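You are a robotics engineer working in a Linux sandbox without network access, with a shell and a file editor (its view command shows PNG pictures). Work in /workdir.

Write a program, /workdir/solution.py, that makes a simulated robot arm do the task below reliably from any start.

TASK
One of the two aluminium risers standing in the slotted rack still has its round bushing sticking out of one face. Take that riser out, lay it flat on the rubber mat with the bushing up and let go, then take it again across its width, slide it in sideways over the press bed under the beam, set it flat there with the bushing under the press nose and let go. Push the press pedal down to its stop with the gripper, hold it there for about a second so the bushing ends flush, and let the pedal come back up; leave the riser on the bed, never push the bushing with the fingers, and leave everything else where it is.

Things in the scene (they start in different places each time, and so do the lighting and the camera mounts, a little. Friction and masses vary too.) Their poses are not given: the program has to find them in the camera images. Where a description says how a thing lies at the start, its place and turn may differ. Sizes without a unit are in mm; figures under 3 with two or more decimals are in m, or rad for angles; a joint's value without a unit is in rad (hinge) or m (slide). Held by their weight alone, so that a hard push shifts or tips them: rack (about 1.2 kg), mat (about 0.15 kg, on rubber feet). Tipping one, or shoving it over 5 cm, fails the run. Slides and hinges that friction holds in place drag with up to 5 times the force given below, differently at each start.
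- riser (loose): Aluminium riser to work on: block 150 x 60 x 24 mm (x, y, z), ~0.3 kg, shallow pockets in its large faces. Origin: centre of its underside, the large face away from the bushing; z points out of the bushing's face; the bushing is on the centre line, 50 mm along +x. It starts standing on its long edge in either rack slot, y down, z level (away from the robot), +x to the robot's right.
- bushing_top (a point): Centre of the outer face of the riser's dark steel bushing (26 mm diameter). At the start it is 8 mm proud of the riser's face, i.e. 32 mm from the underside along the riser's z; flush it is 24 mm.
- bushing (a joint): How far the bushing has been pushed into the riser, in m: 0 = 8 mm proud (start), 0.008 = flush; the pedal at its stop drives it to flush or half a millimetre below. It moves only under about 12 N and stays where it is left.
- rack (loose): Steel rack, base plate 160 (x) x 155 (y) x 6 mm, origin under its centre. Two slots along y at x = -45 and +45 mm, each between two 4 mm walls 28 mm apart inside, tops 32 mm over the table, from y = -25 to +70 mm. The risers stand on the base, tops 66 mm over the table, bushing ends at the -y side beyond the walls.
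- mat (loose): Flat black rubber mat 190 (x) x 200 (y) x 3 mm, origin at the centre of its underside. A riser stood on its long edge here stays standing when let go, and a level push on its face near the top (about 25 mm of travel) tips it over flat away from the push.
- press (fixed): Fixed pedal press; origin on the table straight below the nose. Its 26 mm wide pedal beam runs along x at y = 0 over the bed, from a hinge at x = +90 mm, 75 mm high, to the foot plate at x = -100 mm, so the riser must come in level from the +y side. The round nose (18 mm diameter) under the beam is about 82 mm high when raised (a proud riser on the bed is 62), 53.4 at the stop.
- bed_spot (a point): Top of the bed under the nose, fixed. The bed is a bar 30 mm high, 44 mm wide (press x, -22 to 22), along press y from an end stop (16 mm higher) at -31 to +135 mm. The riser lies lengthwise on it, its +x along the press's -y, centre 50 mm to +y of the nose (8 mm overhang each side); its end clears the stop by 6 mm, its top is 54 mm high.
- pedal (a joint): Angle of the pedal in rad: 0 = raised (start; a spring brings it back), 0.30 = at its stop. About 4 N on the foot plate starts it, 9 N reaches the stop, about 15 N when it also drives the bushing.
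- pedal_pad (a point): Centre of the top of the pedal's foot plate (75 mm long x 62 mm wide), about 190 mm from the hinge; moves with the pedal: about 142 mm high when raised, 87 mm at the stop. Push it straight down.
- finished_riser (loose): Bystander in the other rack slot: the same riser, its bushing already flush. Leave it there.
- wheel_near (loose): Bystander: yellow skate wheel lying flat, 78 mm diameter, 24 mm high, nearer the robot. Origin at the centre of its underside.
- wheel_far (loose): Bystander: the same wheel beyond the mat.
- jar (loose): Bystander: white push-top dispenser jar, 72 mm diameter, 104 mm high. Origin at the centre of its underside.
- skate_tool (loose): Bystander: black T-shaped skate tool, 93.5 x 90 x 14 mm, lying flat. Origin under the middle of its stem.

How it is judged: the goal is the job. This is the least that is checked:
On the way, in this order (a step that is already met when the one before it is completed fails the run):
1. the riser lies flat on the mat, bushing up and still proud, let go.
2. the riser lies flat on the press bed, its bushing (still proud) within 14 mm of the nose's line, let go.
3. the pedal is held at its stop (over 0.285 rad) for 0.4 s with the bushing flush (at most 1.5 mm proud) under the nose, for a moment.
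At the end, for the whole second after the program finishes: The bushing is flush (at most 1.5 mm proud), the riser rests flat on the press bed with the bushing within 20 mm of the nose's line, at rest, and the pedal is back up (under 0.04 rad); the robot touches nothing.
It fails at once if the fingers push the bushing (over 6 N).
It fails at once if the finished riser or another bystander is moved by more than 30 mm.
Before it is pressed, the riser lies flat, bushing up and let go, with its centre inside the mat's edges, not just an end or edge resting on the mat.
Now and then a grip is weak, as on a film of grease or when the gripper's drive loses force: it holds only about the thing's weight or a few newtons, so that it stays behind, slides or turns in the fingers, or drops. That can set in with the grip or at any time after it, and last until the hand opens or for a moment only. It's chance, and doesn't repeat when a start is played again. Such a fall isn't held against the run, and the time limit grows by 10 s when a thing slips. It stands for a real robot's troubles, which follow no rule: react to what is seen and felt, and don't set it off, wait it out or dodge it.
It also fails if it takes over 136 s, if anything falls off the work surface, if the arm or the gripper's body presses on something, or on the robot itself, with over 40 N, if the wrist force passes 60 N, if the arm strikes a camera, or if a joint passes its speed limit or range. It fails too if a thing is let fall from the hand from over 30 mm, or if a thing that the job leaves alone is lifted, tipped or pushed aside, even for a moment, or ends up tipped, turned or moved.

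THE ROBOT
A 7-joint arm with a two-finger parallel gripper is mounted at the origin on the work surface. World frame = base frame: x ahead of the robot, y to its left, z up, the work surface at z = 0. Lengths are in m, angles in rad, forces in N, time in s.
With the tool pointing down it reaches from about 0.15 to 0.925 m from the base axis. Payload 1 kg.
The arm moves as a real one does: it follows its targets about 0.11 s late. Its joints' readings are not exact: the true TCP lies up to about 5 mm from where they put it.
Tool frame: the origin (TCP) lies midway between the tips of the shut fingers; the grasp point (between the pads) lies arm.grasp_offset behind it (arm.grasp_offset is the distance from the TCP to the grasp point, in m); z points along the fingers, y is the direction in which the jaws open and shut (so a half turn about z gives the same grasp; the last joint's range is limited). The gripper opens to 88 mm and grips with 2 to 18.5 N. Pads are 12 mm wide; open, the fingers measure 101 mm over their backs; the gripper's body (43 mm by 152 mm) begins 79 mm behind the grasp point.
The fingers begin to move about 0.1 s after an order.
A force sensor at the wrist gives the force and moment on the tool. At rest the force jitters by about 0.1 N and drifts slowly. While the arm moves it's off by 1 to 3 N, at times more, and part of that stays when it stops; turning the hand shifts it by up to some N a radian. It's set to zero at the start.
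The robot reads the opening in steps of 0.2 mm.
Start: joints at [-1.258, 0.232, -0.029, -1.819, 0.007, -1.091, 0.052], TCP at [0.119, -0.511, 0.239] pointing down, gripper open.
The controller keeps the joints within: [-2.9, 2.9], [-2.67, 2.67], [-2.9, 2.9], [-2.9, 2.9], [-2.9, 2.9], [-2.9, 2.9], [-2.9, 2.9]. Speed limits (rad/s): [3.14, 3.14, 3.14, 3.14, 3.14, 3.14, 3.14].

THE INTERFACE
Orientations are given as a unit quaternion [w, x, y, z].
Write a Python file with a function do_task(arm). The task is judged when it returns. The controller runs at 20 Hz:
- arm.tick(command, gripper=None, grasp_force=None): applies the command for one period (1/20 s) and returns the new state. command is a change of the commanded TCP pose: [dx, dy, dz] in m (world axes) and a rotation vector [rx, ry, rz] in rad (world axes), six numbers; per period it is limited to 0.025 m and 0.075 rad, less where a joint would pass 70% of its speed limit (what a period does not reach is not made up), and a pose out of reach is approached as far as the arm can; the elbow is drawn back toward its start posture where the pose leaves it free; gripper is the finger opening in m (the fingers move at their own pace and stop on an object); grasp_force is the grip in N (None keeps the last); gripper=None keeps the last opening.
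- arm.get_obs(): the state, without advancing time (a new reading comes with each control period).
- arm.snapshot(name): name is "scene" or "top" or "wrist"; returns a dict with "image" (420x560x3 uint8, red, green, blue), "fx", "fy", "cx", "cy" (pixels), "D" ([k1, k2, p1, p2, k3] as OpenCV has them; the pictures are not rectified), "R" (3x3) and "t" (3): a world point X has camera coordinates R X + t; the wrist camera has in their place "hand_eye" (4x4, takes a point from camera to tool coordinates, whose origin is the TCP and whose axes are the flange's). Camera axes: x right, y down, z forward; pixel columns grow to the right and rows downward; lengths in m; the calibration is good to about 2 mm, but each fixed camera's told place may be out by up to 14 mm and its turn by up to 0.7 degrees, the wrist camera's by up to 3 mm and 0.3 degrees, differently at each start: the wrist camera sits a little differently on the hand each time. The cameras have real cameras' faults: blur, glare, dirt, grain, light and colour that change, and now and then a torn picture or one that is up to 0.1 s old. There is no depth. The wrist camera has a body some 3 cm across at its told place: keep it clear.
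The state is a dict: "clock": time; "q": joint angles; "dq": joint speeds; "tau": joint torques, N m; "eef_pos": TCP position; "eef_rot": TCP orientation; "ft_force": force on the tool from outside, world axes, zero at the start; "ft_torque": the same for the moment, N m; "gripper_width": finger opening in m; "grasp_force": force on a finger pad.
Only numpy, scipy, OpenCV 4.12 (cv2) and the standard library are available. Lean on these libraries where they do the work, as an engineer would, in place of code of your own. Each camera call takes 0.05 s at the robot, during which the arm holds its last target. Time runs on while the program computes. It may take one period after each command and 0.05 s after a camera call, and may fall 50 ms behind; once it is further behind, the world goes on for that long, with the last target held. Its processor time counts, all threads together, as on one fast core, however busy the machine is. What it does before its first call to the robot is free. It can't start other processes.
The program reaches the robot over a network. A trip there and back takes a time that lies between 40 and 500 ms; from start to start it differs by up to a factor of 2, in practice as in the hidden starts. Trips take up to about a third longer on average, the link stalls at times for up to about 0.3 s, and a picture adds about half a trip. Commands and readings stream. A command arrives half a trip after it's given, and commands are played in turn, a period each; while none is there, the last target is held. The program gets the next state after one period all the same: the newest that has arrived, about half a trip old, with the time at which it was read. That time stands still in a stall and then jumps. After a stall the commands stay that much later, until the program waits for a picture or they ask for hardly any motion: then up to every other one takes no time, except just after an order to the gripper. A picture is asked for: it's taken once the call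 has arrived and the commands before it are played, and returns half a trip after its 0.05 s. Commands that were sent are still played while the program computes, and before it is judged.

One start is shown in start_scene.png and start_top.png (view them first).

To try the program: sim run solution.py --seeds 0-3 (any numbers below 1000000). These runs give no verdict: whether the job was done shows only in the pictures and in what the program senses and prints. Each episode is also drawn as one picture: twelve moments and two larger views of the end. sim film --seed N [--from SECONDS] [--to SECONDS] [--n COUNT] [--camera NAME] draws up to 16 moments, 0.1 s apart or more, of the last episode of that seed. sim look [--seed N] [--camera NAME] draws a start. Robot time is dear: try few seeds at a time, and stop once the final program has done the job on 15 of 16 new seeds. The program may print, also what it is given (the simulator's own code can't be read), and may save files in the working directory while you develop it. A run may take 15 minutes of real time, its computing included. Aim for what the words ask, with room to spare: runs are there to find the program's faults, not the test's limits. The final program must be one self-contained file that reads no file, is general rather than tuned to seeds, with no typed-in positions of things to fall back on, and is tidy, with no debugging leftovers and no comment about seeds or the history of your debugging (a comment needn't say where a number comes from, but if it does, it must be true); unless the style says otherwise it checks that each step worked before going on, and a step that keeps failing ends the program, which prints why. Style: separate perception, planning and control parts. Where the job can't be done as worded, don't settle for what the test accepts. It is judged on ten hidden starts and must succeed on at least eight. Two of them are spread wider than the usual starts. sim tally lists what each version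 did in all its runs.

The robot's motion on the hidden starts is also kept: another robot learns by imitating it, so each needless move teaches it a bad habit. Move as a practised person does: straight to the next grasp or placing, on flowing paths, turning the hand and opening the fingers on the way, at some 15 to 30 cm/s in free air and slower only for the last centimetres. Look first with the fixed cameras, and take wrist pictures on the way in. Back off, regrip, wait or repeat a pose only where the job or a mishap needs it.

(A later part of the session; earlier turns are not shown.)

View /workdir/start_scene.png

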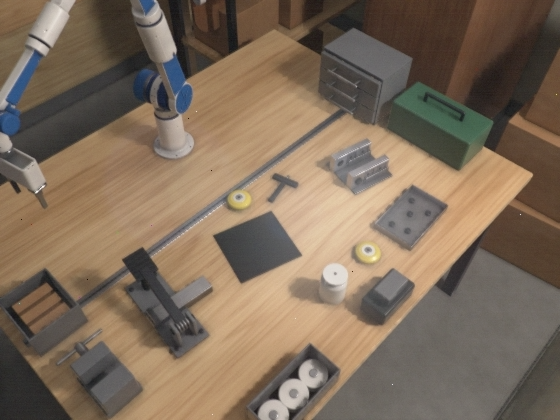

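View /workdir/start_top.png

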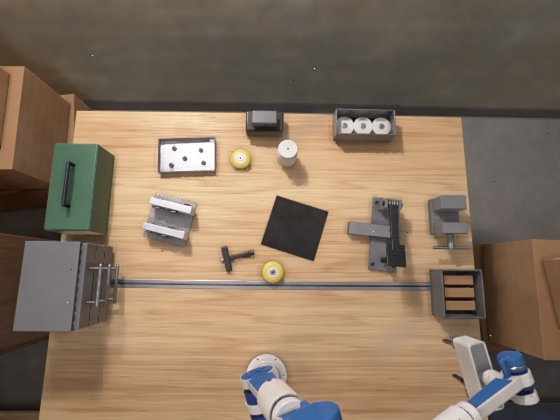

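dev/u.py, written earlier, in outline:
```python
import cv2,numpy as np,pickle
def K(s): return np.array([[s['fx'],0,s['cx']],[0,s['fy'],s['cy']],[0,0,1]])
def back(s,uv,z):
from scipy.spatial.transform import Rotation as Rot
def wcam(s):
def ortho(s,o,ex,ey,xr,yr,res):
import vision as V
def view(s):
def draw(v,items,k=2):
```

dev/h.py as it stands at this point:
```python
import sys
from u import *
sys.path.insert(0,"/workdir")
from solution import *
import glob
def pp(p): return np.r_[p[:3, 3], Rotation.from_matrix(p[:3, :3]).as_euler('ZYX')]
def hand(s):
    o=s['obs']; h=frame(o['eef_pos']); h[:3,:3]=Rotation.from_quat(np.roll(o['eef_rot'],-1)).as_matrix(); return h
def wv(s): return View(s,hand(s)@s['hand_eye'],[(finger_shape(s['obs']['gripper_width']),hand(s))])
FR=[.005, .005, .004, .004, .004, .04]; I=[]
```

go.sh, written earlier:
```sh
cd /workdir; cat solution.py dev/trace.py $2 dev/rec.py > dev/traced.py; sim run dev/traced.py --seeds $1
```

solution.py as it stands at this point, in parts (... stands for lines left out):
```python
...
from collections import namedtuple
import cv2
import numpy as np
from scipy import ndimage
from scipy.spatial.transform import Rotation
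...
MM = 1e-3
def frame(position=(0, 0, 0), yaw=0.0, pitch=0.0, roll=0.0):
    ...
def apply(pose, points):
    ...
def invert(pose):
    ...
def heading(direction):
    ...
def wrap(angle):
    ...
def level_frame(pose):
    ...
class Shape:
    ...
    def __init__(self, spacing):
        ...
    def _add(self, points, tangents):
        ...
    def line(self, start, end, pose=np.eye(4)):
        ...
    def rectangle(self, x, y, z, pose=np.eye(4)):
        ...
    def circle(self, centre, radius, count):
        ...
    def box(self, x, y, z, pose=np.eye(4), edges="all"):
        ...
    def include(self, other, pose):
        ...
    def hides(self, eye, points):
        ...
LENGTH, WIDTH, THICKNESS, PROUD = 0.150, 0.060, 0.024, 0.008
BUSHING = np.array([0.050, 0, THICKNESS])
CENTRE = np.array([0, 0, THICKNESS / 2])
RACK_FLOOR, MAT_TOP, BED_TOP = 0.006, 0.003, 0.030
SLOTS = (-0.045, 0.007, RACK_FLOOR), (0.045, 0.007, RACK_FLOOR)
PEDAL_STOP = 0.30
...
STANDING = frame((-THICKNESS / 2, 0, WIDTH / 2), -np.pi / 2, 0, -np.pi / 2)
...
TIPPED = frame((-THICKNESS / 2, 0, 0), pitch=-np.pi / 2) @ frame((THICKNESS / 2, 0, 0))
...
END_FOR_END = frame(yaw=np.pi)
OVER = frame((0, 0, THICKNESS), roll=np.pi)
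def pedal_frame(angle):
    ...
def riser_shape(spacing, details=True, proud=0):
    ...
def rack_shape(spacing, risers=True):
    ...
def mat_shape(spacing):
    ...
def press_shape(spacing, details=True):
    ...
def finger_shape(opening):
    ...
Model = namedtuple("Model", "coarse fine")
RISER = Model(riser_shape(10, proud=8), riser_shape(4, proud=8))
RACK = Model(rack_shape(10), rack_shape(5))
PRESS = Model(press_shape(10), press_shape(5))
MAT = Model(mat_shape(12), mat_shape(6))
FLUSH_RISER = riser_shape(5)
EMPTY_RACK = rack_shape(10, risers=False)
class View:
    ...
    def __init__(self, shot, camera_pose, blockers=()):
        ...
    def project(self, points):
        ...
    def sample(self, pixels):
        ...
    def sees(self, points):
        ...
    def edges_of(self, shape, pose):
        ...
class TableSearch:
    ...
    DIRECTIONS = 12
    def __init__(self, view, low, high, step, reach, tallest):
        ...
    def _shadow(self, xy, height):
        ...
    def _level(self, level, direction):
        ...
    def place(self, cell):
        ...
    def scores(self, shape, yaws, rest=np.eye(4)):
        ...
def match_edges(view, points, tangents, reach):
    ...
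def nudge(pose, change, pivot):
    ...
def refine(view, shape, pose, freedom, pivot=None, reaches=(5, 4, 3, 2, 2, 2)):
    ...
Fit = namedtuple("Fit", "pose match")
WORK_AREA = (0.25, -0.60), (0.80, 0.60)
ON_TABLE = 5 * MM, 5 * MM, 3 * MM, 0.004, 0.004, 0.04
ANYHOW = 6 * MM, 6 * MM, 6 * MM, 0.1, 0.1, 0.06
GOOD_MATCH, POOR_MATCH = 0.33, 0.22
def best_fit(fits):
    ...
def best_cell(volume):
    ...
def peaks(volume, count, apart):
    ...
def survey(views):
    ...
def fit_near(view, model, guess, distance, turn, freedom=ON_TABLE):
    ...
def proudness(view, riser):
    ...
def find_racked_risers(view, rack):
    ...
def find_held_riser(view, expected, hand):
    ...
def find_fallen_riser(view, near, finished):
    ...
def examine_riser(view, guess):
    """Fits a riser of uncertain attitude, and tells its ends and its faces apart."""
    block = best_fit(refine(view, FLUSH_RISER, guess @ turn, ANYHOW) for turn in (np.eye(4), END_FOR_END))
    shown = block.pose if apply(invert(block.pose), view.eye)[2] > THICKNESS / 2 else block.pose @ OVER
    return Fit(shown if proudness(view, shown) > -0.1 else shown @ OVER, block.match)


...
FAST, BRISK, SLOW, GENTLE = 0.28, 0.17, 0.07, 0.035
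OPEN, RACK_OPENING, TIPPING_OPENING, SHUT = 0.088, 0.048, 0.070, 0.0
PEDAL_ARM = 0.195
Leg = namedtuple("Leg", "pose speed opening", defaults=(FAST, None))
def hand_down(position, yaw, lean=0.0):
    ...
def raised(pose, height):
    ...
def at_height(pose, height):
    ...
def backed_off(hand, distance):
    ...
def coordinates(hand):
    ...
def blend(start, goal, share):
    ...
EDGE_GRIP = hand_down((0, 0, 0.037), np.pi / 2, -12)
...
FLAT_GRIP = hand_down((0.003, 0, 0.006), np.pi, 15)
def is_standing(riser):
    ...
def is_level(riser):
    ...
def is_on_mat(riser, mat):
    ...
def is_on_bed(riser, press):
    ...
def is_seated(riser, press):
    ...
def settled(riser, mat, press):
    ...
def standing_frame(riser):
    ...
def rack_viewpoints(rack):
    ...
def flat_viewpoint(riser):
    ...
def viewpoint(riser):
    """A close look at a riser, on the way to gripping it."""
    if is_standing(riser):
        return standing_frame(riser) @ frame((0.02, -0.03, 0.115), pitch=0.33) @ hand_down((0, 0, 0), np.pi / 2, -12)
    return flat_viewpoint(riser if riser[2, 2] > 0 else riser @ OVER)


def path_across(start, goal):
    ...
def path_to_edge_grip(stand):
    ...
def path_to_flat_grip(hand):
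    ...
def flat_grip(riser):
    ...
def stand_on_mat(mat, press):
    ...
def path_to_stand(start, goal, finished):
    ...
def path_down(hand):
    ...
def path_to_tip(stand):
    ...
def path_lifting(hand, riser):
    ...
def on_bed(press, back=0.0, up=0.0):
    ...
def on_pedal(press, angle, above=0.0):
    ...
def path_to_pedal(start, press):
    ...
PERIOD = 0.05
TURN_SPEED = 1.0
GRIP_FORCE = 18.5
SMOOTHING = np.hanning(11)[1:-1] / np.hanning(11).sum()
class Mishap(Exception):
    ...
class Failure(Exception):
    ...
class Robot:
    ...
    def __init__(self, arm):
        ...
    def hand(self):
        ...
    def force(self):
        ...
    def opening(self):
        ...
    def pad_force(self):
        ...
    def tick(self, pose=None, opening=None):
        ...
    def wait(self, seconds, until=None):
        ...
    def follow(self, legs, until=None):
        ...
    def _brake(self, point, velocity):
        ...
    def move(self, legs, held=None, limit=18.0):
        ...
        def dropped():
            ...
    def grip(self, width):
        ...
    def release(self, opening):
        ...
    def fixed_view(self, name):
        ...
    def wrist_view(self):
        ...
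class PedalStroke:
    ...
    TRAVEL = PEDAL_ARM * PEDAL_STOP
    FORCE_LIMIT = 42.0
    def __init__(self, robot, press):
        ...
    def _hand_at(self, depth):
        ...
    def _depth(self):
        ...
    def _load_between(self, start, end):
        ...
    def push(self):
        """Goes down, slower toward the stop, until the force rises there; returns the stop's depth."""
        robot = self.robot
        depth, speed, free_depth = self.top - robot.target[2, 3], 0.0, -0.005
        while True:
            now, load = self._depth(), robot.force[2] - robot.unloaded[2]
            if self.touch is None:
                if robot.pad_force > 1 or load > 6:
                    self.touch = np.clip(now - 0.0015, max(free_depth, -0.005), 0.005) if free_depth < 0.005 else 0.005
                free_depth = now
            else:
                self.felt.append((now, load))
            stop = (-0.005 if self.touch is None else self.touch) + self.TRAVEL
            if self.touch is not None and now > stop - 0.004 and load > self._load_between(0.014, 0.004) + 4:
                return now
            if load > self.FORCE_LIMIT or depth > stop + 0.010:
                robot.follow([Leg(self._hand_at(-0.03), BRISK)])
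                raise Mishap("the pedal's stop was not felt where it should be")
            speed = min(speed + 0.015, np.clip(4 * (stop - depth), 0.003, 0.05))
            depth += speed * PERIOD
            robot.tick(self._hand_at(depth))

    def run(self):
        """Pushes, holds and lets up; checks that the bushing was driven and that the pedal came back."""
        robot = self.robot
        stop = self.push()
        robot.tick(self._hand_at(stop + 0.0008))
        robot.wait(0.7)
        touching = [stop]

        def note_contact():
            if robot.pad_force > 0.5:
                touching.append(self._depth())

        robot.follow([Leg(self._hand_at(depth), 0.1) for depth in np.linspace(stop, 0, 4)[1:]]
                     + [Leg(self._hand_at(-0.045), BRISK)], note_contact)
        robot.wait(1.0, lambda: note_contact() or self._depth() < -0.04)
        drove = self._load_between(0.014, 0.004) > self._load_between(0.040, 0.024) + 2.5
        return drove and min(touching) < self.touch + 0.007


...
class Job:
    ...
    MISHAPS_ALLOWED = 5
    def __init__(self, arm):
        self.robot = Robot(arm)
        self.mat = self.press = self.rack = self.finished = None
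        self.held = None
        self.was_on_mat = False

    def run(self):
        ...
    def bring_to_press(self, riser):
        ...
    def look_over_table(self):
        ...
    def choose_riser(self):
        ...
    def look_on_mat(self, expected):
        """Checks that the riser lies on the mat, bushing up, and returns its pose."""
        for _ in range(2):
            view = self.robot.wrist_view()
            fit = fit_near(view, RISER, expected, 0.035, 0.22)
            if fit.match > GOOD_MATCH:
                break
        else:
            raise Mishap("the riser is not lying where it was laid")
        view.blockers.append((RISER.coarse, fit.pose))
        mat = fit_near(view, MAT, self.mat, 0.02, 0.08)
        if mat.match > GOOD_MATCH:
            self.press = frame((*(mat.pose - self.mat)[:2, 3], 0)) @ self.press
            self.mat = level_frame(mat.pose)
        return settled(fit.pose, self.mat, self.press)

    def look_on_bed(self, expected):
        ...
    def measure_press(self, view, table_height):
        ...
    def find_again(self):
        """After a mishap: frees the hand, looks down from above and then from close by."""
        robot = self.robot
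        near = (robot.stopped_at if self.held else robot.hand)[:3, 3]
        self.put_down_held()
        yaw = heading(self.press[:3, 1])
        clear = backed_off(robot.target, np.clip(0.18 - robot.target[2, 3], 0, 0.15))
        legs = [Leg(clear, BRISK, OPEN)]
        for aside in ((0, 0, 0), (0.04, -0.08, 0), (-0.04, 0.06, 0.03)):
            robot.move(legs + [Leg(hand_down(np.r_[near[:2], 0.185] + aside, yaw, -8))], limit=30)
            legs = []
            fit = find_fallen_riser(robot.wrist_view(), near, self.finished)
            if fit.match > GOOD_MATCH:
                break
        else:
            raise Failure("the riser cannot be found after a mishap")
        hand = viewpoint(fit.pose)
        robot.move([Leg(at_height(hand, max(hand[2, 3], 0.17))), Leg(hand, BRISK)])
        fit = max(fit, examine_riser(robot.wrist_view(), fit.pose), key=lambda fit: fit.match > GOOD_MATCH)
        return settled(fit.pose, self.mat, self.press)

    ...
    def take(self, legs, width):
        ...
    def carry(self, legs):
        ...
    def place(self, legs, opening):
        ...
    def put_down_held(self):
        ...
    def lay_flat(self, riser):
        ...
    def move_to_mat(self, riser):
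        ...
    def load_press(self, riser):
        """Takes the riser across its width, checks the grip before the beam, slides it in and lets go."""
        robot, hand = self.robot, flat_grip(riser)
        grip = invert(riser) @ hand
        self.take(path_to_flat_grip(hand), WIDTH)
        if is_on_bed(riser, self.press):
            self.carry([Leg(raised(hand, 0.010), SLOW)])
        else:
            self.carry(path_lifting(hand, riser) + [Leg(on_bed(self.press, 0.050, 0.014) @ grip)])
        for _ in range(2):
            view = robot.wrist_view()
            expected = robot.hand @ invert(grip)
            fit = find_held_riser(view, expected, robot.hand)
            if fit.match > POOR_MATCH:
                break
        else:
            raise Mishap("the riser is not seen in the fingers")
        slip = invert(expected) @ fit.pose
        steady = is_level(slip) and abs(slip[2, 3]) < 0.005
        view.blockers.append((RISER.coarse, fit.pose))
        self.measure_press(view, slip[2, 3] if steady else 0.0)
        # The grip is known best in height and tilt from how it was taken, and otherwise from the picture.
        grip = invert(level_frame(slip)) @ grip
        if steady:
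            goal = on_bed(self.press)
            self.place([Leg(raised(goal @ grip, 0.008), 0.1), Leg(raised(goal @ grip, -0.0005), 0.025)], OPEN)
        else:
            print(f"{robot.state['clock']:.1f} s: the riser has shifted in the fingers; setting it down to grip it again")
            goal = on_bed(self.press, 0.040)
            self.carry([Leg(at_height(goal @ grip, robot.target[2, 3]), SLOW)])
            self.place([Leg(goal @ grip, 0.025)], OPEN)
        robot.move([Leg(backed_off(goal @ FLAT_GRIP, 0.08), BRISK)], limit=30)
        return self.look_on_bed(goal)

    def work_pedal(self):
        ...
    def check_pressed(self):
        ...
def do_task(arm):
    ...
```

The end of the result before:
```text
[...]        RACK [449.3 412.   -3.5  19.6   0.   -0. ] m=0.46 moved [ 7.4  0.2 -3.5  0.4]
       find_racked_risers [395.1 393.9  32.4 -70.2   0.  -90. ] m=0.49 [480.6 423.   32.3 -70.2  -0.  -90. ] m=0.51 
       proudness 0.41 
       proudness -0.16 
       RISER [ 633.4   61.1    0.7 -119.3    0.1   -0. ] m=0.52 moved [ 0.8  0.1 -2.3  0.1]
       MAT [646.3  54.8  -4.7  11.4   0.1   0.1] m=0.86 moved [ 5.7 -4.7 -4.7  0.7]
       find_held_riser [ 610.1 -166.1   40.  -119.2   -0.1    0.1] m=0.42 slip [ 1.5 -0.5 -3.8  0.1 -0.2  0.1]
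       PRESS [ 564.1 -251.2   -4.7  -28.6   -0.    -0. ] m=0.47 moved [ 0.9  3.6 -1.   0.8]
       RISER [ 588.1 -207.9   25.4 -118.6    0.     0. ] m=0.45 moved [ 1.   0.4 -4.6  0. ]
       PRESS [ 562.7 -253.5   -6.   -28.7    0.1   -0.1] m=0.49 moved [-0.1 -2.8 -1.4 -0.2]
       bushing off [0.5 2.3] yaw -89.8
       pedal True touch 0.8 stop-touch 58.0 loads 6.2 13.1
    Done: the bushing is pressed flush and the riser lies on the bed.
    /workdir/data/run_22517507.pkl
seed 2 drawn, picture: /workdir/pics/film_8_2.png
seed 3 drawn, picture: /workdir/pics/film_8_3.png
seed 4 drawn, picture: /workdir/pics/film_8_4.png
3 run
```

```bash
cd /workdir; cat > dev/prof.py <<'E'
from u import *
import sys
log,sh=pickle.load(open(sys.argv[1],'rb'))
t=np.array([l[2]['clock'] for l in log]);P=np.array([l[2]['eef_pos'] for l in log]);F=np.array([l[2]['ft_force'] for l in log]);W=np.array([l[2]['gripper_width'] for l in log])
t,i=np.unique(t,return_index=True);P=P[i];F=F[i];W=W[i]; v=np.linalg.norm(np.gradient(P,t,axis=0),axis=1)
im=np.full((900,1800,3),255,'u1'); k=1780/t[-1]
for s in range(int(t[-1])+1): cv2.line(im,(int(s*k),0),(int(s*k),900),(225,)*3); cv2.putText(im,str(s),(int(s*k),895),0,.4,0)
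for y,b,sc,c,n in((v,280,800,(0,0,255),'speed 0.1/80px'),(P[:,2],560,1100,(255,0,0),'z'),(W,560,1100,(0,160,0),''),(F[:,2],820,8,(0,0,0),'Fz'),(np.linalg.norm(F[:,:2],axis=1),820,8,(200,0,200),'')):
    cv2.polylines(im,[np.c_[t*k,b-y*sc].astype('i4')],0,c,1,cv2.LINE_AA); cv2.line(im,(0,b),(1800,b),(150,)*3); cv2.putText(im,n,(5,b-200),0,.5,c)
cv2.imwrite('a.png',im)
E
python3 dev/prof.py data/run_22517507.pkl; sim film --seed 4 --from 9.5 --to 13 --n 12 --camera wrist
```

View /workdir/a.png

View /workdir/pics/film_8_4.png

```text
picture: /workdir/pics/part_0_4.png
```

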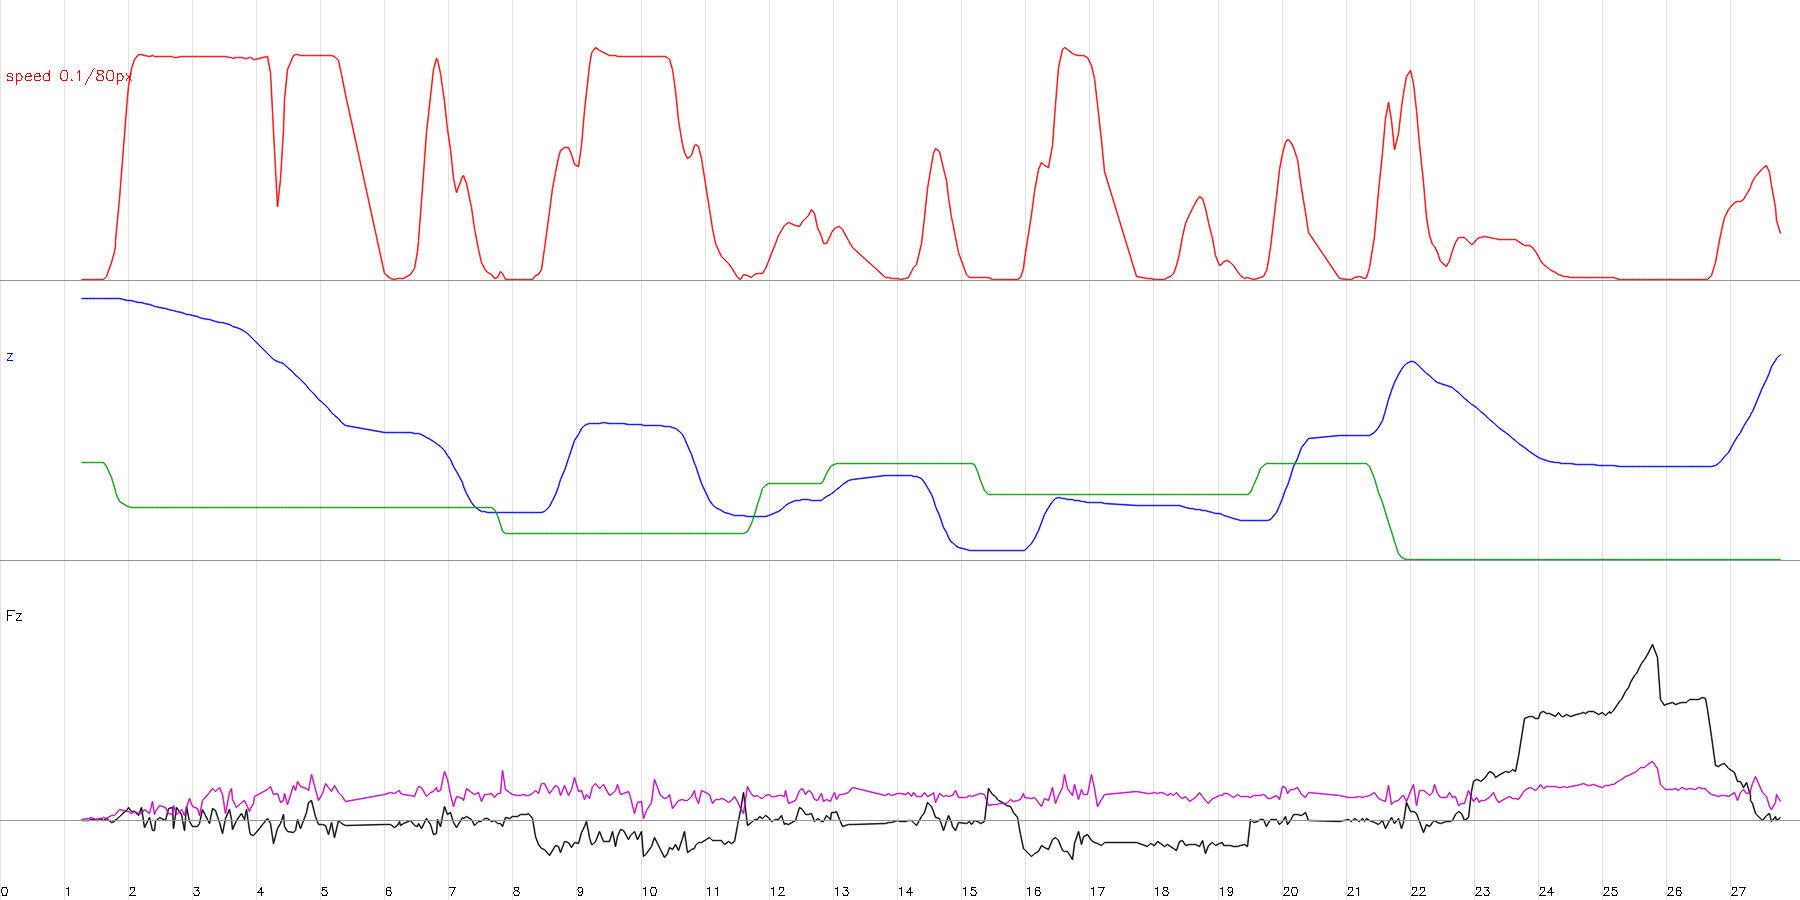

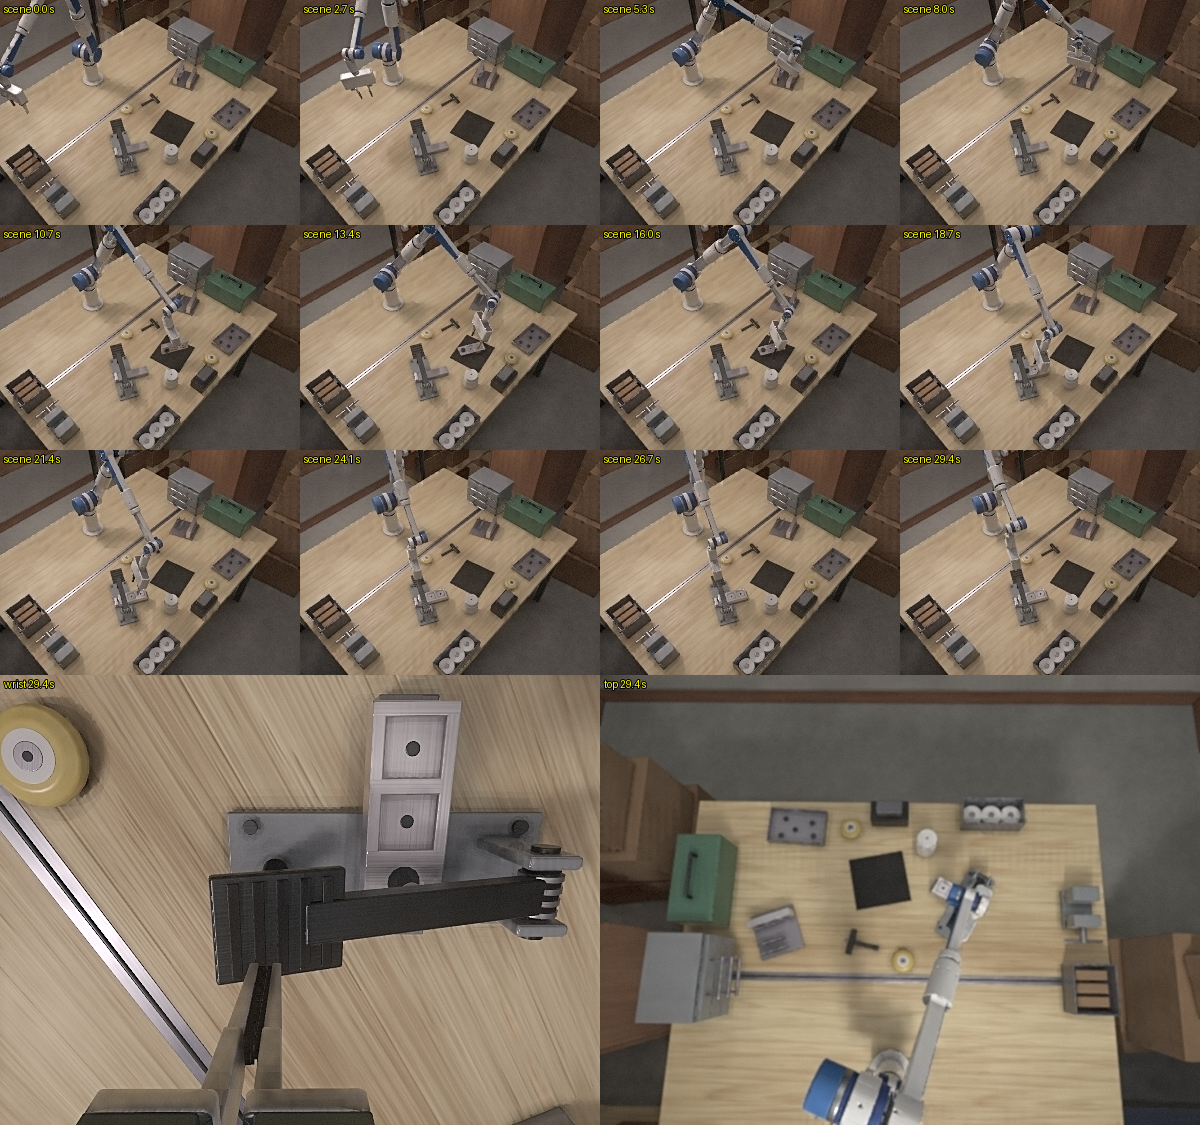

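```bash
cd /workdir; cat > dev/t6.py <<'E'
from h import *
LK=pickle.load(open('data/looks.pkl','rb'))
jar=Shape(10); jar.circle((0,0,104),33,24); jar.circle((0,0,0),36,24); jar.box((-25,25),(-25,25),(0,103),edges='none'); jar.circle((0,0,85),36,24)
for s in range(40):
    vs=[view(LK[s,c]) for c in('top','scene')]; f=survey(vs); out=[]
    Ss=[TableSearch(v,(.25,-.6),(.9,.6),.005,.05,.11) for v in vs]; vol=[S.scores(jar,[0]) for S in Ss]
    for S,v in zip(Ss,vol):
        c=list(peaks(v.copy(),2,10)); out.append(f'{S.place(c[0][1:])} {v[tuple(c[0])]:.2f}/{v[tuple(c[1])]:.2f}')
    J=np.r_[np.mean([S.place(best_cell(v)[1:]) for S,v in zip(Ss,vol)],0),0]
    a=stand_on_mat(f['mat'].pose,f['press'].pose)@TIPPED@STANDING; b=on_bed(f['press'].pose,.05)
    d=min(np.linalg.norm(np.maximum(np.abs(apply(invert(frame((1-t)*a[:3,3]+t*b[:3,3],heading(b[:3,0]))),J)[:2])-(.075,.03),0)) for t in np.linspace(0,1,30))-.036
    print(s,*out,'clear %.0f'%(d*1e3), 'mat-jar %.0f'%(1e3*np.linalg.norm(J-f['mat'].pose[:3,3])))
E
python3 dev/t6.py
```

```text
0 [ 0.345 -0.095] 0.48/0.41 [ 0.765 -0.105] 0.35/0.33 clear -36 mat-jar 222
1 [ 0.335 -0.045] 0.44/0.39 [ 0.79 -0.09] 0.38/0.35 clear 21 mat-jar 211
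2 [ 0.285 -0.155] 0.44/0.40 [ 0.89 -0.36] 0.36/0.35 clear 11 mat-jar 234
3 [ 0.385 -0.065] 0.51/0.42 [ 0.8   -0.125] 0.39/0.33 clear -36 mat-jar 74
4 [ 0.365 -0.04 ] 0.51/0.40 [ 0.895 -0.295] 0.36/0.36 clear -36 mat-jar 225
5 [ 0.39  -0.095] 0.52/0.38 [ 0.81  -0.095] 0.33/0.31 clear -36 mat-jar 101
6 [ 0.345 -0.12 ] 0.44/0.39 [ 0.805 -0.12 ] 0.37/0.33 clear -34 mat-jar 228
7 [ 0.39 -0.09] 0.51/0.46 [ 0.77  -0.075] 0.35/0.33 clear -36 mat-jar 98
8 [ 0.36  -0.065] 0.52/0.39 [ 0.765 -0.095] 0.36/0.35 clear -36 mat-jar 95
9 [ 0.355 -0.12 ] 0.46/0.36 [ 0.73  -0.085] 0.33/0.33 clear -36 mat-jar 158
10 [ 0.365 -0.095] 0.49/0.41 [ 0.75  -0.105] 0.36/0.35 clear -36 mat-jar 70
11 [0.29 0.1 ] 0.39/0.28 [ 0.9   -0.295] 0.38/0.37 clear 5 mat-jar 163
12 [ 0.395 -0.03 ] 0.49/0.42 [ 0.89  -0.295] 0.40/0.39 clear 51 mat-jar 227
13 [ 0.38 -0.09] 0.50/0.43 [ 0.735 -0.095] 0.39/0.35 clear -36 mat-jar 170
14 [ 0.355 -0.08 ] 0.54/0.41 [ 0.765 -0.085] 0.40/0.35 clear -36 mat-jar 113
15 [ 0.355 -0.135] 0.53/0.47 [ 0.765 -0.08 ] 0.47/0.44 clear -32 mat-jar 159
16 [ 0.37  -0.065] 0.52/0.42 [ 0.77  -0.075] 0.39/0.36 clear -16 mat-jar 173
17 [ 0.36 -0.1 ] 0.55/0.42 [ 0.755 -0.11 ] 0.35/0.34 clear -36 mat-jar 120
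18 [ 0.34 -0.23] 0.37/0.35 [ 0.895 -0.295] 0.36/0.35 clear 8 mat-jar 232
19 [ 0.37 -0.11] 0.50/0.40 [ 0.78  -0.095] 0.39/0.38 clear 3 mat-jar 180
20 [ 0.33  -0.075] 0.46/0.38 [ 0.89  -0.295] 0.36/0.35 clear 61 mat-jar 154
21 [ 0.41  -0.115] 0.52/0.44 [ 0.74  -0.095] 0.36/0.35 clear -30 mat-jar 176
22 [ 0.4  -0.11] 0.52/0.43 [ 0.785 -0.1  ] 0.37/0.32 clear -36 mat-jar 96
23 [ 0.365 -0.095] 0.53/0.41 [ 0.78 -0.07] 0.41/0.40 clear -36 mat-jar 75
24 [ 0.33  -0.115] 0.50/0.46 [ 0.73 -0.1 ] 0.39/0.36 clear -36 mat-jar 194
25 [ 0.375 -0.075] 0.50/0.43 [ 0.74  -0.075] 0.44/0.38 clear -36 mat-jar 72
26 [ 0.385 -0.075] 0.51/0.44 [ 0.765 -0.035] 0.37/0.36 clear -29 mat-jar 109
27 [ 0.34 -0.05] 0.53/0.40 [ 0.74 -0.02] 0.32/0.31 clear -36 mat-jar 65
28 [ 0.355 -0.115] 0.51/0.37 [ 0.735 -0.185] 0.41/0.36 clear -36 mat-jar 298
29 [ 0.375 -0.05 ] 0.51/0.42 [ 0.89 -0.36] 0.32/0.31 clear 26 mat-jar 260
30 [ 0.375 -0.065] 0.55/0.42 [ 0.78 -0.12] 0.41/0.39 clear -36 mat-jar 126
31 [ 0.34 -0.09] 0.41/0.40 [ 0.77  -0.085] 0.38/0.37 clear -27 mat-jar 117
32 [ 0.39  -0.055] 0.58/0.41 [ 0.765 -0.15 ] 0.39/0.32 clear -36 mat-jar 124
33 [ 0.38  -0.085] 0.54/0.43 [ 0.76  -0.055] 0.36/0.34 clear -36 mat-jar 185
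34 [ 0.335 -0.085] 0.48/0.42 [ 0.895 -0.3  ] 0.39/0.39 clear 64 mat-jar 232
35 [ 0.405 -0.07 ] 0.50/0.45 [ 0.8   -0.115] 0.40/0.37 clear -28 mat-jar 44
36 [ 0.42  -0.065] 0.53/0.41 [ 0.73  -0.125] 0.42/0.35 clear -36 mat-jar 78
37 [ 0.385 -0.04 ] 0.44/0.39 [ 0.73  -0.085] 0.38/0.32 clear -36 mat-jar 126
38 [ 0.27 -0.21] 0.47/0.38 [ 0.745 -0.095] 0.40/0.37 clear -36 mat-jar 137
39 [ 0.335 -0.085] 0.56/0.41 [ 0.895 -0.295] 0.42/0.41 clear -20 mat-jar 267
```

```bash
cd /workdir; cat > dev/t6.py <<'E'
from h import *
LK=pickle.load(open('data/looks.pkl','rb'))
def white(v,grid):
    f=v.sample(v.project(grid)); w=f[...,0]-.5*f[...,1]
    inner=cv2.erode(w,cv2.getStructuringElement(cv2.MORPH_ELLIPSE,(5,5))); inner=cv2.blur(inner,(5,5))
    return inner-cv2.GaussianBlur(w,(0,0),9)
grid=np.stack(np.broadcast_arrays(np.arange(.25,.86,.005)[:,None],np.arange(-.5,.3,.005)[None],.104),-1)
for s in range(40):
    vs=[view(LK[s,c]) for c in('top','scene')]; f=survey(vs); out=[]
    W=[white(v,grid) for v in vs]; tot=np.minimum(W[0],ndimage.maximum_filter(W[1],17))+W[0]*.5
    c=list(peaks(tot.copy(),2,10)); J=grid[tuple(c[0])]*[1,1,0]+[-.01,.01,0]
    a=stand_on_mat(f['mat'].pose,f['press'].pose)@TIPPED@STANDING; b=on_bed(f['press'].pose,.05)
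    d=min(np.linalg.norm(np.maximum(np.abs(apply(invert(frame((1-t)*a[:3,3]+t*b[:3,3],heading(b[:3,0]))),J)[:2])-(.075,.03),0)) for t in np.linspace(0,1,30))-.036
    print(s,J[:2],'%.2f/%.2f'%(tot[tuple(c[0])],tot[tuple(c[1])]),'clear %.0f'%(d*1e3), 'mat-jar %.0f'%(1e3*np.linalg.norm(J-f['mat'].pose[:3,3])))
E
python3 dev/t6.py
```

```text
0 [ 0.765 -0.105] 0.49/0.41 clear 141 mat-jar 328
1 [ 0.77  -0.105] 0.45/0.31 clear 227 mat-jar 389
2 [ 0.73  -0.115] 0.47/0.38 clear 172 mat-jar 279
3 [ 0.8   -0.125] 0.64/0.38 clear 138 mat-jar 215
4 [ 0.75 -0.1 ] 0.54/0.37 clear 42 mat-jar 190
5 [ 0.805 -0.11 ] 0.54/0.39 clear 101 mat-jar 193
6 [ 0.8  -0.12] 0.46/0.44 clear 175 mat-jar 405
7 [ 0.77  -0.085] 0.62/0.32 clear 117 mat-jar 261
8 [ 0.775 -0.105] 0.56/0.44 clear 127 mat-jar 233
9 [ 0.735 -0.1  ] 0.39/0.38 clear 97 mat-jar 214
10 [ 0.745 -0.105] 0.51/0.39 clear 41 mat-jar 208
11 [0.465 0.095] 0.20/0.19 clear 16 mat-jar 135
12 [ 0.765 -0.055] 0.57/0.38 clear 149 mat-jar 233
13 [ 0.745 -0.11 ] 0.50/0.33 clear 138 mat-jar 323
14 [ 0.765 -0.095] 0.60/0.41 clear 76 mat-jar 180
15 [ 0.76 -0.1 ] 0.57/0.40 clear 165 mat-jar 304
16 [ 0.775 -0.09 ] 0.55/0.32 clear 172 mat-jar 284
17 [ 0.775 -0.12 ] 0.56/0.39 clear 100 mat-jar 198
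18 [ 0.745 -0.065] 0.39/0.38 clear 147 mat-jar 296
19 [ 0.78  -0.095] 0.50/0.37 clear 188 mat-jar 287
20 [ 0.73 -0.09] 0.50/0.44 clear 164 mat-jar 224
21 [ 0.745 -0.1  ] 0.39/0.35 clear 140 mat-jar 289
22 [ 0.795 -0.095] 0.66/0.50 clear 87 mat-jar 177
23 [ 0.775 -0.085] 0.53/0.46 clear 145 mat-jar 226
24 [ 0.73  -0.105] 0.54/0.36 clear 133 mat-jar 327
25 [ 0.74  -0.085] 0.54/0.35 clear 60 mat-jar 226
26 [ 0.775 -0.055] 0.60/0.39 clear 164 mat-jar 261
27 [ 0.61  -0.115] 0.54/0.50 clear -36 mat-jar 170
28 [ 0.73 -0.21] 0.45/0.38 clear 146 mat-jar 349
29 [ 0.8   -0.095] 0.41/0.24 clear 179 mat-jar 292
30 [ 0.775 -0.135] 0.57/0.47 clear 103 mat-jar 217
31 [ 0.78 -0.09] 0.49/0.31 clear 181 mat-jar 321
32 [ 0.77 -0.15] 0.52/0.22 clear 86 mat-jar 183
33 [ 0.795 -0.055] 0.57/0.45 clear 119 mat-jar 211
34 [ 0.74  -0.095] 0.50/0.38 clear 170 mat-jar 243
35 [ 0.805 -0.115] 0.49/0.37 clear 174 mat-jar 240
36 [ 0.735 -0.145] 0.52/0.29 clear 79 mat-jar 190
37 [ 0.74 -0.1 ] 0.49/0.36 clear 105 mat-jar 199
38 [ 0.735 -0.125] 0.37/0.33 clear 171 mat-jar 307
39 [ 0.73  -0.105] 0.47/0.35 clear 95 mat-jar 300
```

```bash
cd /workdir; python3 - <<'E'
s=open('solution.py').read()
def rep(a,b):
    global s
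    assert s.count(a)==1,(a,s.count(a)); s=s.replace(a,b)
rep("np.clip(4 * (stop - depth), 0.003, 0.05)","np.clip(6 * (stop + 0.0005 - depth), 0.004, 0.05)")
rep("robot.wait(0.7)","robot.wait(0.3)")
rep("proudness(view, shown) > -0.1","proudness(view, shown) >= 0")
rep("frame((0.02, -0.03, 0.115), pitch=0.33)","frame((0.04, -0.05, 0.115), pitch=0.33)")
rep("""        fit = max(fit, examine_riser(robot.wrist_view(), fit.pose), key=lambda fit: fit.match > GOOD_MATCH)
        return settled(fit.pose, self.mat, self.press)""","""        close = examine_riser(robot.wrist_view(), fit.pose)
        return settled((close if close.match > POOR_MATCH else fit).pose, self.mat, self.press)""")
rep("""        view.blockers.append((RISER.coarse, fit.pose))
        mat = fit_near""","""        self.height_error = fit.pose[2, 3] - MAT_TOP
        view.blockers.append((RISER.coarse, fit.pose))
        mat = fit_near""")
rep("""        self.was_on_mat = False
""","""        self.was_on_mat = False
        self.height_error = 0.0  # how much higher things seem to the wrist camera than they are
""")
rep("abs(slip[2, 3]) < 0.005","abs(slip[2, 3] - self.height_error) < 0.005")
rep("slip[2, 3] if steady else 0.0","slip[2, 3] if steady else self.height_error")
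open('solution.py','w').write(s)
E
bash dev/go.sh 5-10
```

```text
seed 5: ran (28.15 s, 0.85 s of it while the program computed)
  peaks (forces smoothed over 0.04 s; joint_speed as a share of its limit): {'wrist_N': 30.36, 'joint_speed': 0.35}
  printed:
       survey mat[644.4 -14.1   0.   19.6   0.    0. ] m=0.70 press[ 531.2 -229.3    0.     4.6    0.     0. ] m=0.42 rack[477.8 294.1   0.  -26.6   0.    0. ] m=0.32 
       RACK [479.7 305.5  -3.1 -26.7  -0.1  -0. ] m=0.56 moved [-3.4 11.1 -3.1 -0. ]
       find_racked_risers [ 432.   338.    32.7 -116.6   -0.   -89.9] m=0.55 [ 509.2  290.6   32.9 -116.5   -0.   -89.9] m=0.55 
       proudness 0.48 
       proudness -0.25 
       RISER [639.7  -3.6  -0.3 -85.4   0.   -0. ] m=0.64 moved [ 0.4  0.4 -3.3  0.1]
       MAT [647.5  -3.4  -4.5  19.7   0.    0. ] m=0.87 moved [ 0.9 -1.1 -4.5  0.1]
       find_held_riser [ 527.2 -119.    39.6  -85.3   -0.3    0. ] m=0.55 slip [ 1.2  0.2 -4.3  0.1 -0.3  0. ]
       PRESS [ 534.9 -224.2   -4.5    5.    -0.     0. ] m=0.55 moved [ 0.1 -5.7 -0.2  0.5]
       RISER [ 531.3 -173.5   25.1  -85.2   -0.     0. ] m=0.57 moved [-0.4  0.9 -4.9 -0.2]
       PRESS [ 535.8 -221.3   -5.3    5.     0.    -0.1] m=0.51 moved [ 1.2  2.9 -0.5 -0.1]
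       bushing off [-0.5 -2. ] yaw -90.1
       pedal True touch 1.4 stop-touch 57.4 loads 6.2 12.2
    Done: the bushing is pressed flush and the riser lies on the bed.
    /workdir/data/run_22637185.pkl
seed 6: ran (28.49 s, 0.85 s of it while the program computed)
  peaks (forces smoothed over 0.04 s; joint_speed as a share of its limit): {'wrist_N': 26.05, 'joint_speed': 0.51}
  printed:
       survey mat[442.7  55.8   0.   24.6   0.    0. ] m=0.64 press[ 560.5 -349.8    0.    -3.4    0.     0. ] m=0.38 rack[482.3 378.8   0.    0.1   0.    0. ] m=0.35 
       RACK [484.5 385.9   0.1  -0.1   0.1  -0. ] m=0.45 moved [ 2.2  7.1  0.1 -0.1]
       find_racked_risers [427.3 381.1  36.1 -90.   -0.  -90.1] m=0.51 [517.6 380.1  35.9 -89.9  -0.  -90.1] m=0.45 
       proudness -0.27 
       proudness 0.48 
       RISER [438.3  64.3   4.5 -93.4   0.   -0. ] m=0.54 moved [-1.   0.4  1.5  0. ]
       MAT [443.8  60.3   0.5  24.3   0.1   0. ] m=0.83 moved [-2.1 -1.9  0.5 -0.3]
       find_held_riser [ 568.5 -244.1   44.4  -93.2    0.3   -0.1] m=0.37 slip [-0.2  0.4  0.3  0.2  0.3 -0.1]
       PRESS [ 561.1 -343.9   -0.7   -3.    -0.    -0. ] m=0.47 moved [-0.5  1.4 -1.   0.4]
       RISER [ 564.4 -295.3   28.3  -93.1    0.    -0. ] m=0.46 moved [ 1.8  0.7 -1.7 -0.1]
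       PRESS [ 560.3 -344.9   -1.4   -3.2    0.1   -0.1] m=0.47 moved [-0.7 -1.1  0.3 -0.2]
       bushing off [ 1.4 -0.2] yaw -89.9
       pedal True touch 0.8 stop-touch 58.1 loads 5.8 12.6
    Done: the bushing is pressed flush and the riser lies on the bed.
    /workdir/data/run_22637328.pkl
seed 7: ran (27.16 s, 0.85 s of it while the program computed)
  peaks (forces smoothed over 0.04 s; joint_speed as a share of its limit): {'wrist_N': 25.62, 'joint_speed': 0.38}
  printed:
       survey mat[520.1  -9.5   0.   -6.6   0.    0. ] m=0.65 press[ 518.4 -316.5    0.   -31.1    0.     0. ] m=0.44 rack[510.  228.1   0.   14.    0.    0. ] m=0.46 
       RACK [514.4 220.7  -1.7  14.3   0.1  -0. ] m=0.49 moved [ 2.4 -8.2 -1.7  0.3]
       find_racked_risers [457.1 213.4  34.3 -75.8  -0.  -90.1] m=0.59 [545.5 232.8  34.2 -75.7  -0.  -90.1] m=0.54 
       proudness -0.55 
       proudness 0.36 
       RISER [ 517.7  -12.     2.9 -121.2    0.    -0. ] m=0.60 moved [-0.7 -1.3 -0.1 -0.1]
       MAT [523.7 -12.1  -1.2  -6.4   0.   -0. ] m=0.87 moved [-1.3  4.7 -1.2  0.2]
       find_held_riser [ 572.5 -232.4   42.8 -120.9   -0.5   -0.1] m=0.47 slip [ 1.6 -1.2 -1.2  0.  -0.6 -0. ]
       PRESS [ 522.7 -320.    -1.8  -30.3   -0.     0. ] m=0.54 moved [ 1.1 -0.4 -0.7  0.8]
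       RISER [ 547.8 -277.5   27.9 -120.4   -0.1   -0. ] m=0.55 moved [ 1.2  0.3 -2.1 -0.1]
       PRESS [ 523.1 -317.9   -2.9  -30.7    0.    -0.1] m=0.49 moved [-0.7  2.  -0.8 -0.4]
       bushing off [ 0.9 -2.6] yaw -89.7
       pedal True touch 0.4 stop-touch 58.5 loads 6.9 13.0
    Done: the bushing is pressed flush and the riser lies on the bed.
    /workdir/data/run_22636690.pkl
seed 8: ran (28.04 s, 0.85 s of it while the program computed)
  peaks (forces smoothed over 0.04 s; joint_speed as a share of its limit): {'wrist_N': 30.39, 'joint_speed': 0.38}
  printed:
       survey mat[591.3  -4.    0.  -16.4   0.    0. ] m=0.72 press[ 575.6 -261.5    0.    19.     0.     0. ] m=0.40 rack[543.4 230.2   0.  -11.    0.    0. ] m=0.38 
       RACK [525.  248.   -1.2 -10.4   0.   -0. ] m=0.47 moved [-21.5  14.   -1.2   0.6]
       find_racked_risers [ 469.   259.3   34.8 -100.4   -0.   -90.1] m=0.59 [ 557.1  239.    34.7 -100.4   -0.   -90. ] m=0.44 
       proudness -0.68 
       proudness 0.22 
       RISER [564.4  11.1   2.4 -70.6   0.   -0. ] m=0.48 moved [-0.3 -1.9 -0.6  0.4]
       MAT [574.9  10.9  -2.  -16.4   0.1  -0.1] m=0.84 moved [ 2.7 -2.1 -2.  -0. ]
       find_held_riser [ 526.5 -151.7   43.2  -70.9   -0.1    0. ] m=0.39 slip [ 0.8 -1.6 -1.7  0.1 -0.1 -0.1]
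       PRESS [ 562.9 -249.6   -2.    19.3   -0.    -0. ] m=0.40 moved [ 2.4 -4.1 -0.3  0.3]
       RISER [ 547.6 -201.    28.6  -70.6    0.1   -0. ] m=0.43 moved [-0.4  1.6 -1.4  0.2]
       PRESS [ 563.6 -249.6   -3.    19.4   -0.    -0. ] m=0.51 moved [ 0.7 -0.3 -1.6  0.1]
       bushing off [1.1 1.1] yaw -90.0
       pedal True touch 0.0 stop-touch 58.8 loads 6.1 13.5
    Done: the bushing is pressed flush and the riser lies on the bed.
    /workdir/data/run_22637207.pkl
seed 9: ran (30.64 s, 0.83 s of it while the program computed)
  peaks (forces smoothed over 0.04 s; joint_speed as a share of its limit): {'wrist_N': 31.82, 'joint_speed': 0.4}
  printed:
       survey mat[589.3  53.    0.  -10.6   0.    0. ] m=0.69 press[ 525.7 -259.4    0.    18.2    0.     0. ] m=0.37 rack[593.4 301.8   0.   -6.2   0.    0. ] m=0.29 
       RACK [589.7 292.4  -1.5  -6.6  -0.    0. ] m=0.44 moved [-2.7 -9.7 -1.5 -0.4]
       find_racked_risers [533.8 305.9  34.4 -96.6   0.  -90. ] m=0.58 [622.8 289.3  34.6 -96.6   0.  -90. ] m=0.39 
       proudness -0.48 
       proudness 0.31 
       RISER [578.5  41.8   1.1 -71.8  -0.    0. ] m=0.60 moved [-0.5 -0.2 -1.9 -0.1]
       MAT [585.2  47.2  -2.3 -10.5   0.1  -0.1] m=0.83 moved [-1.1  3.5 -2.3  0.1]
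       find_held_riser [ 491.6 -169.1   42.7  -71.7   -0.2    0. ] m=0.47 slip [ 0.4  0.7 -2.   0.  -0.2 -0.1]
       PRESS [ 524.1 -267.1   -1.9   18.4   -0.     0. ] m=0.53 moved [ 1.8 -2.6  0.1  0.1]
       RISER [ 509.5 -218.5   27.1  -71.5   -0.1    0. ] m=0.53 moved [-0.2  1.5 -2.9  0.1]
       PRESS [ 523.9 -264.2   -3.    18.3    0.    -0. ] m=0.48 moved [ 0.8  2.8 -0.1 -0.1]
       bushing off [ 0.9 -2.1] yaw -89.8
       pedal False touch 0.1 stop-touch 58.8 loads 6.0 12.7
       PRESS [ 523.1 -264.8   -3.9   18.3    0.1   -0. ] m=0.49 moved [-1.  -0.3 -3.9  0.1]
       RISER [ 508.3 -219.    26.5  -71.9   -0.     0. ] m=0.42 moved [ 2.7 -0.6 -3.5 -0.1]
       proudness 0.06 
    Done: the bushing is pressed flush and the riser lies on the bed.
    /workdir/data/run_22652180.pkl
seed 10: ran (29.91 s, 0.72 s of it while the program computed)
  peaks (forces smoothed over 0.04 s; joint_speed as a share of its limit): {'wrist_N': 29.15, 'joint_speed': 0.37}
  printed:
       survey mat[559.7 -31.2   0.    6.3   0.    0. ] m=0.66 press[ 600.5 -320.9    0.   -23.1    0.     0. ] m=0.39 rack[507.7 274.9   0.   12.8   0.    0. ] m=0.42 
       RACK [498.3 266.4  -2.4  13.9   0.    0. ] m=0.53 moved [-11.1  -6.2  -2.4   1.1]
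       find_racked_risers [441.2 259.5  33.5 -76.1   0.  -90.1] m=0.59 [530.  276.4  33.5 -75.9   0.  -90. ] m=0.47 
       proudness -0.70 
       proudness 0.21 
       RISER [ 541.9  -38.3    1.4 -113.4    0.    -0. ] m=0.58 moved [ 2.  -1.2 -1.6 -0.3]
       MAT [552.5 -39.7  -2.9   7.1   0.1   0.1] m=0.86 moved [ 2.3 -0.3 -2.9  0.8]
       find_held_riser [ 630.7 -235.1   41.1 -112.8    0.2   -0.1] m=0.42 slip [ 0.4 -2.5 -2.7  0.1  0.1 -0.1]
       PRESS [ 597.4 -326.8   -3.5  -22.3   -0.    -0. ] m=0.51 moved [ 2.7  4.  -0.8  0.8]
       RISER [ 616.4 -280.5   25.8 -112.4   -0.    -0. ] m=0.52 moved [ 0.4  0.  -4.2 -0.1]
       PRESS [ 596.2 -328.    -4.8  -22.6    0.1   -0. ] m=0.51 moved [-0.6 -1.6 -0.6 -0.4]
       bushing off [0.6 1.7] yaw -89.8
       pedal True touch 0.4 stop-touch 58.5 loads 6.4 13.0
    Done: the bushing is pressed flush and the riser lies on the bed.
    /workdir/data/run_22651598.pkl
seed 5 drawn, picture: /workdir/pics/film_14_5.png
seed 6 drawn, picture: /workdir/pics/film_14_6.png
seed 7 drawn, picture: /workdir/pics/film_14_7.png
seed 8 drawn, picture: /workdir/pics/film_14_8.png
seed 9 drawn, picture: /workdir/pics/film_14_9.png
seed 10 drawn, picture: /workdir/pics/film_14_10.png
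6 run
```

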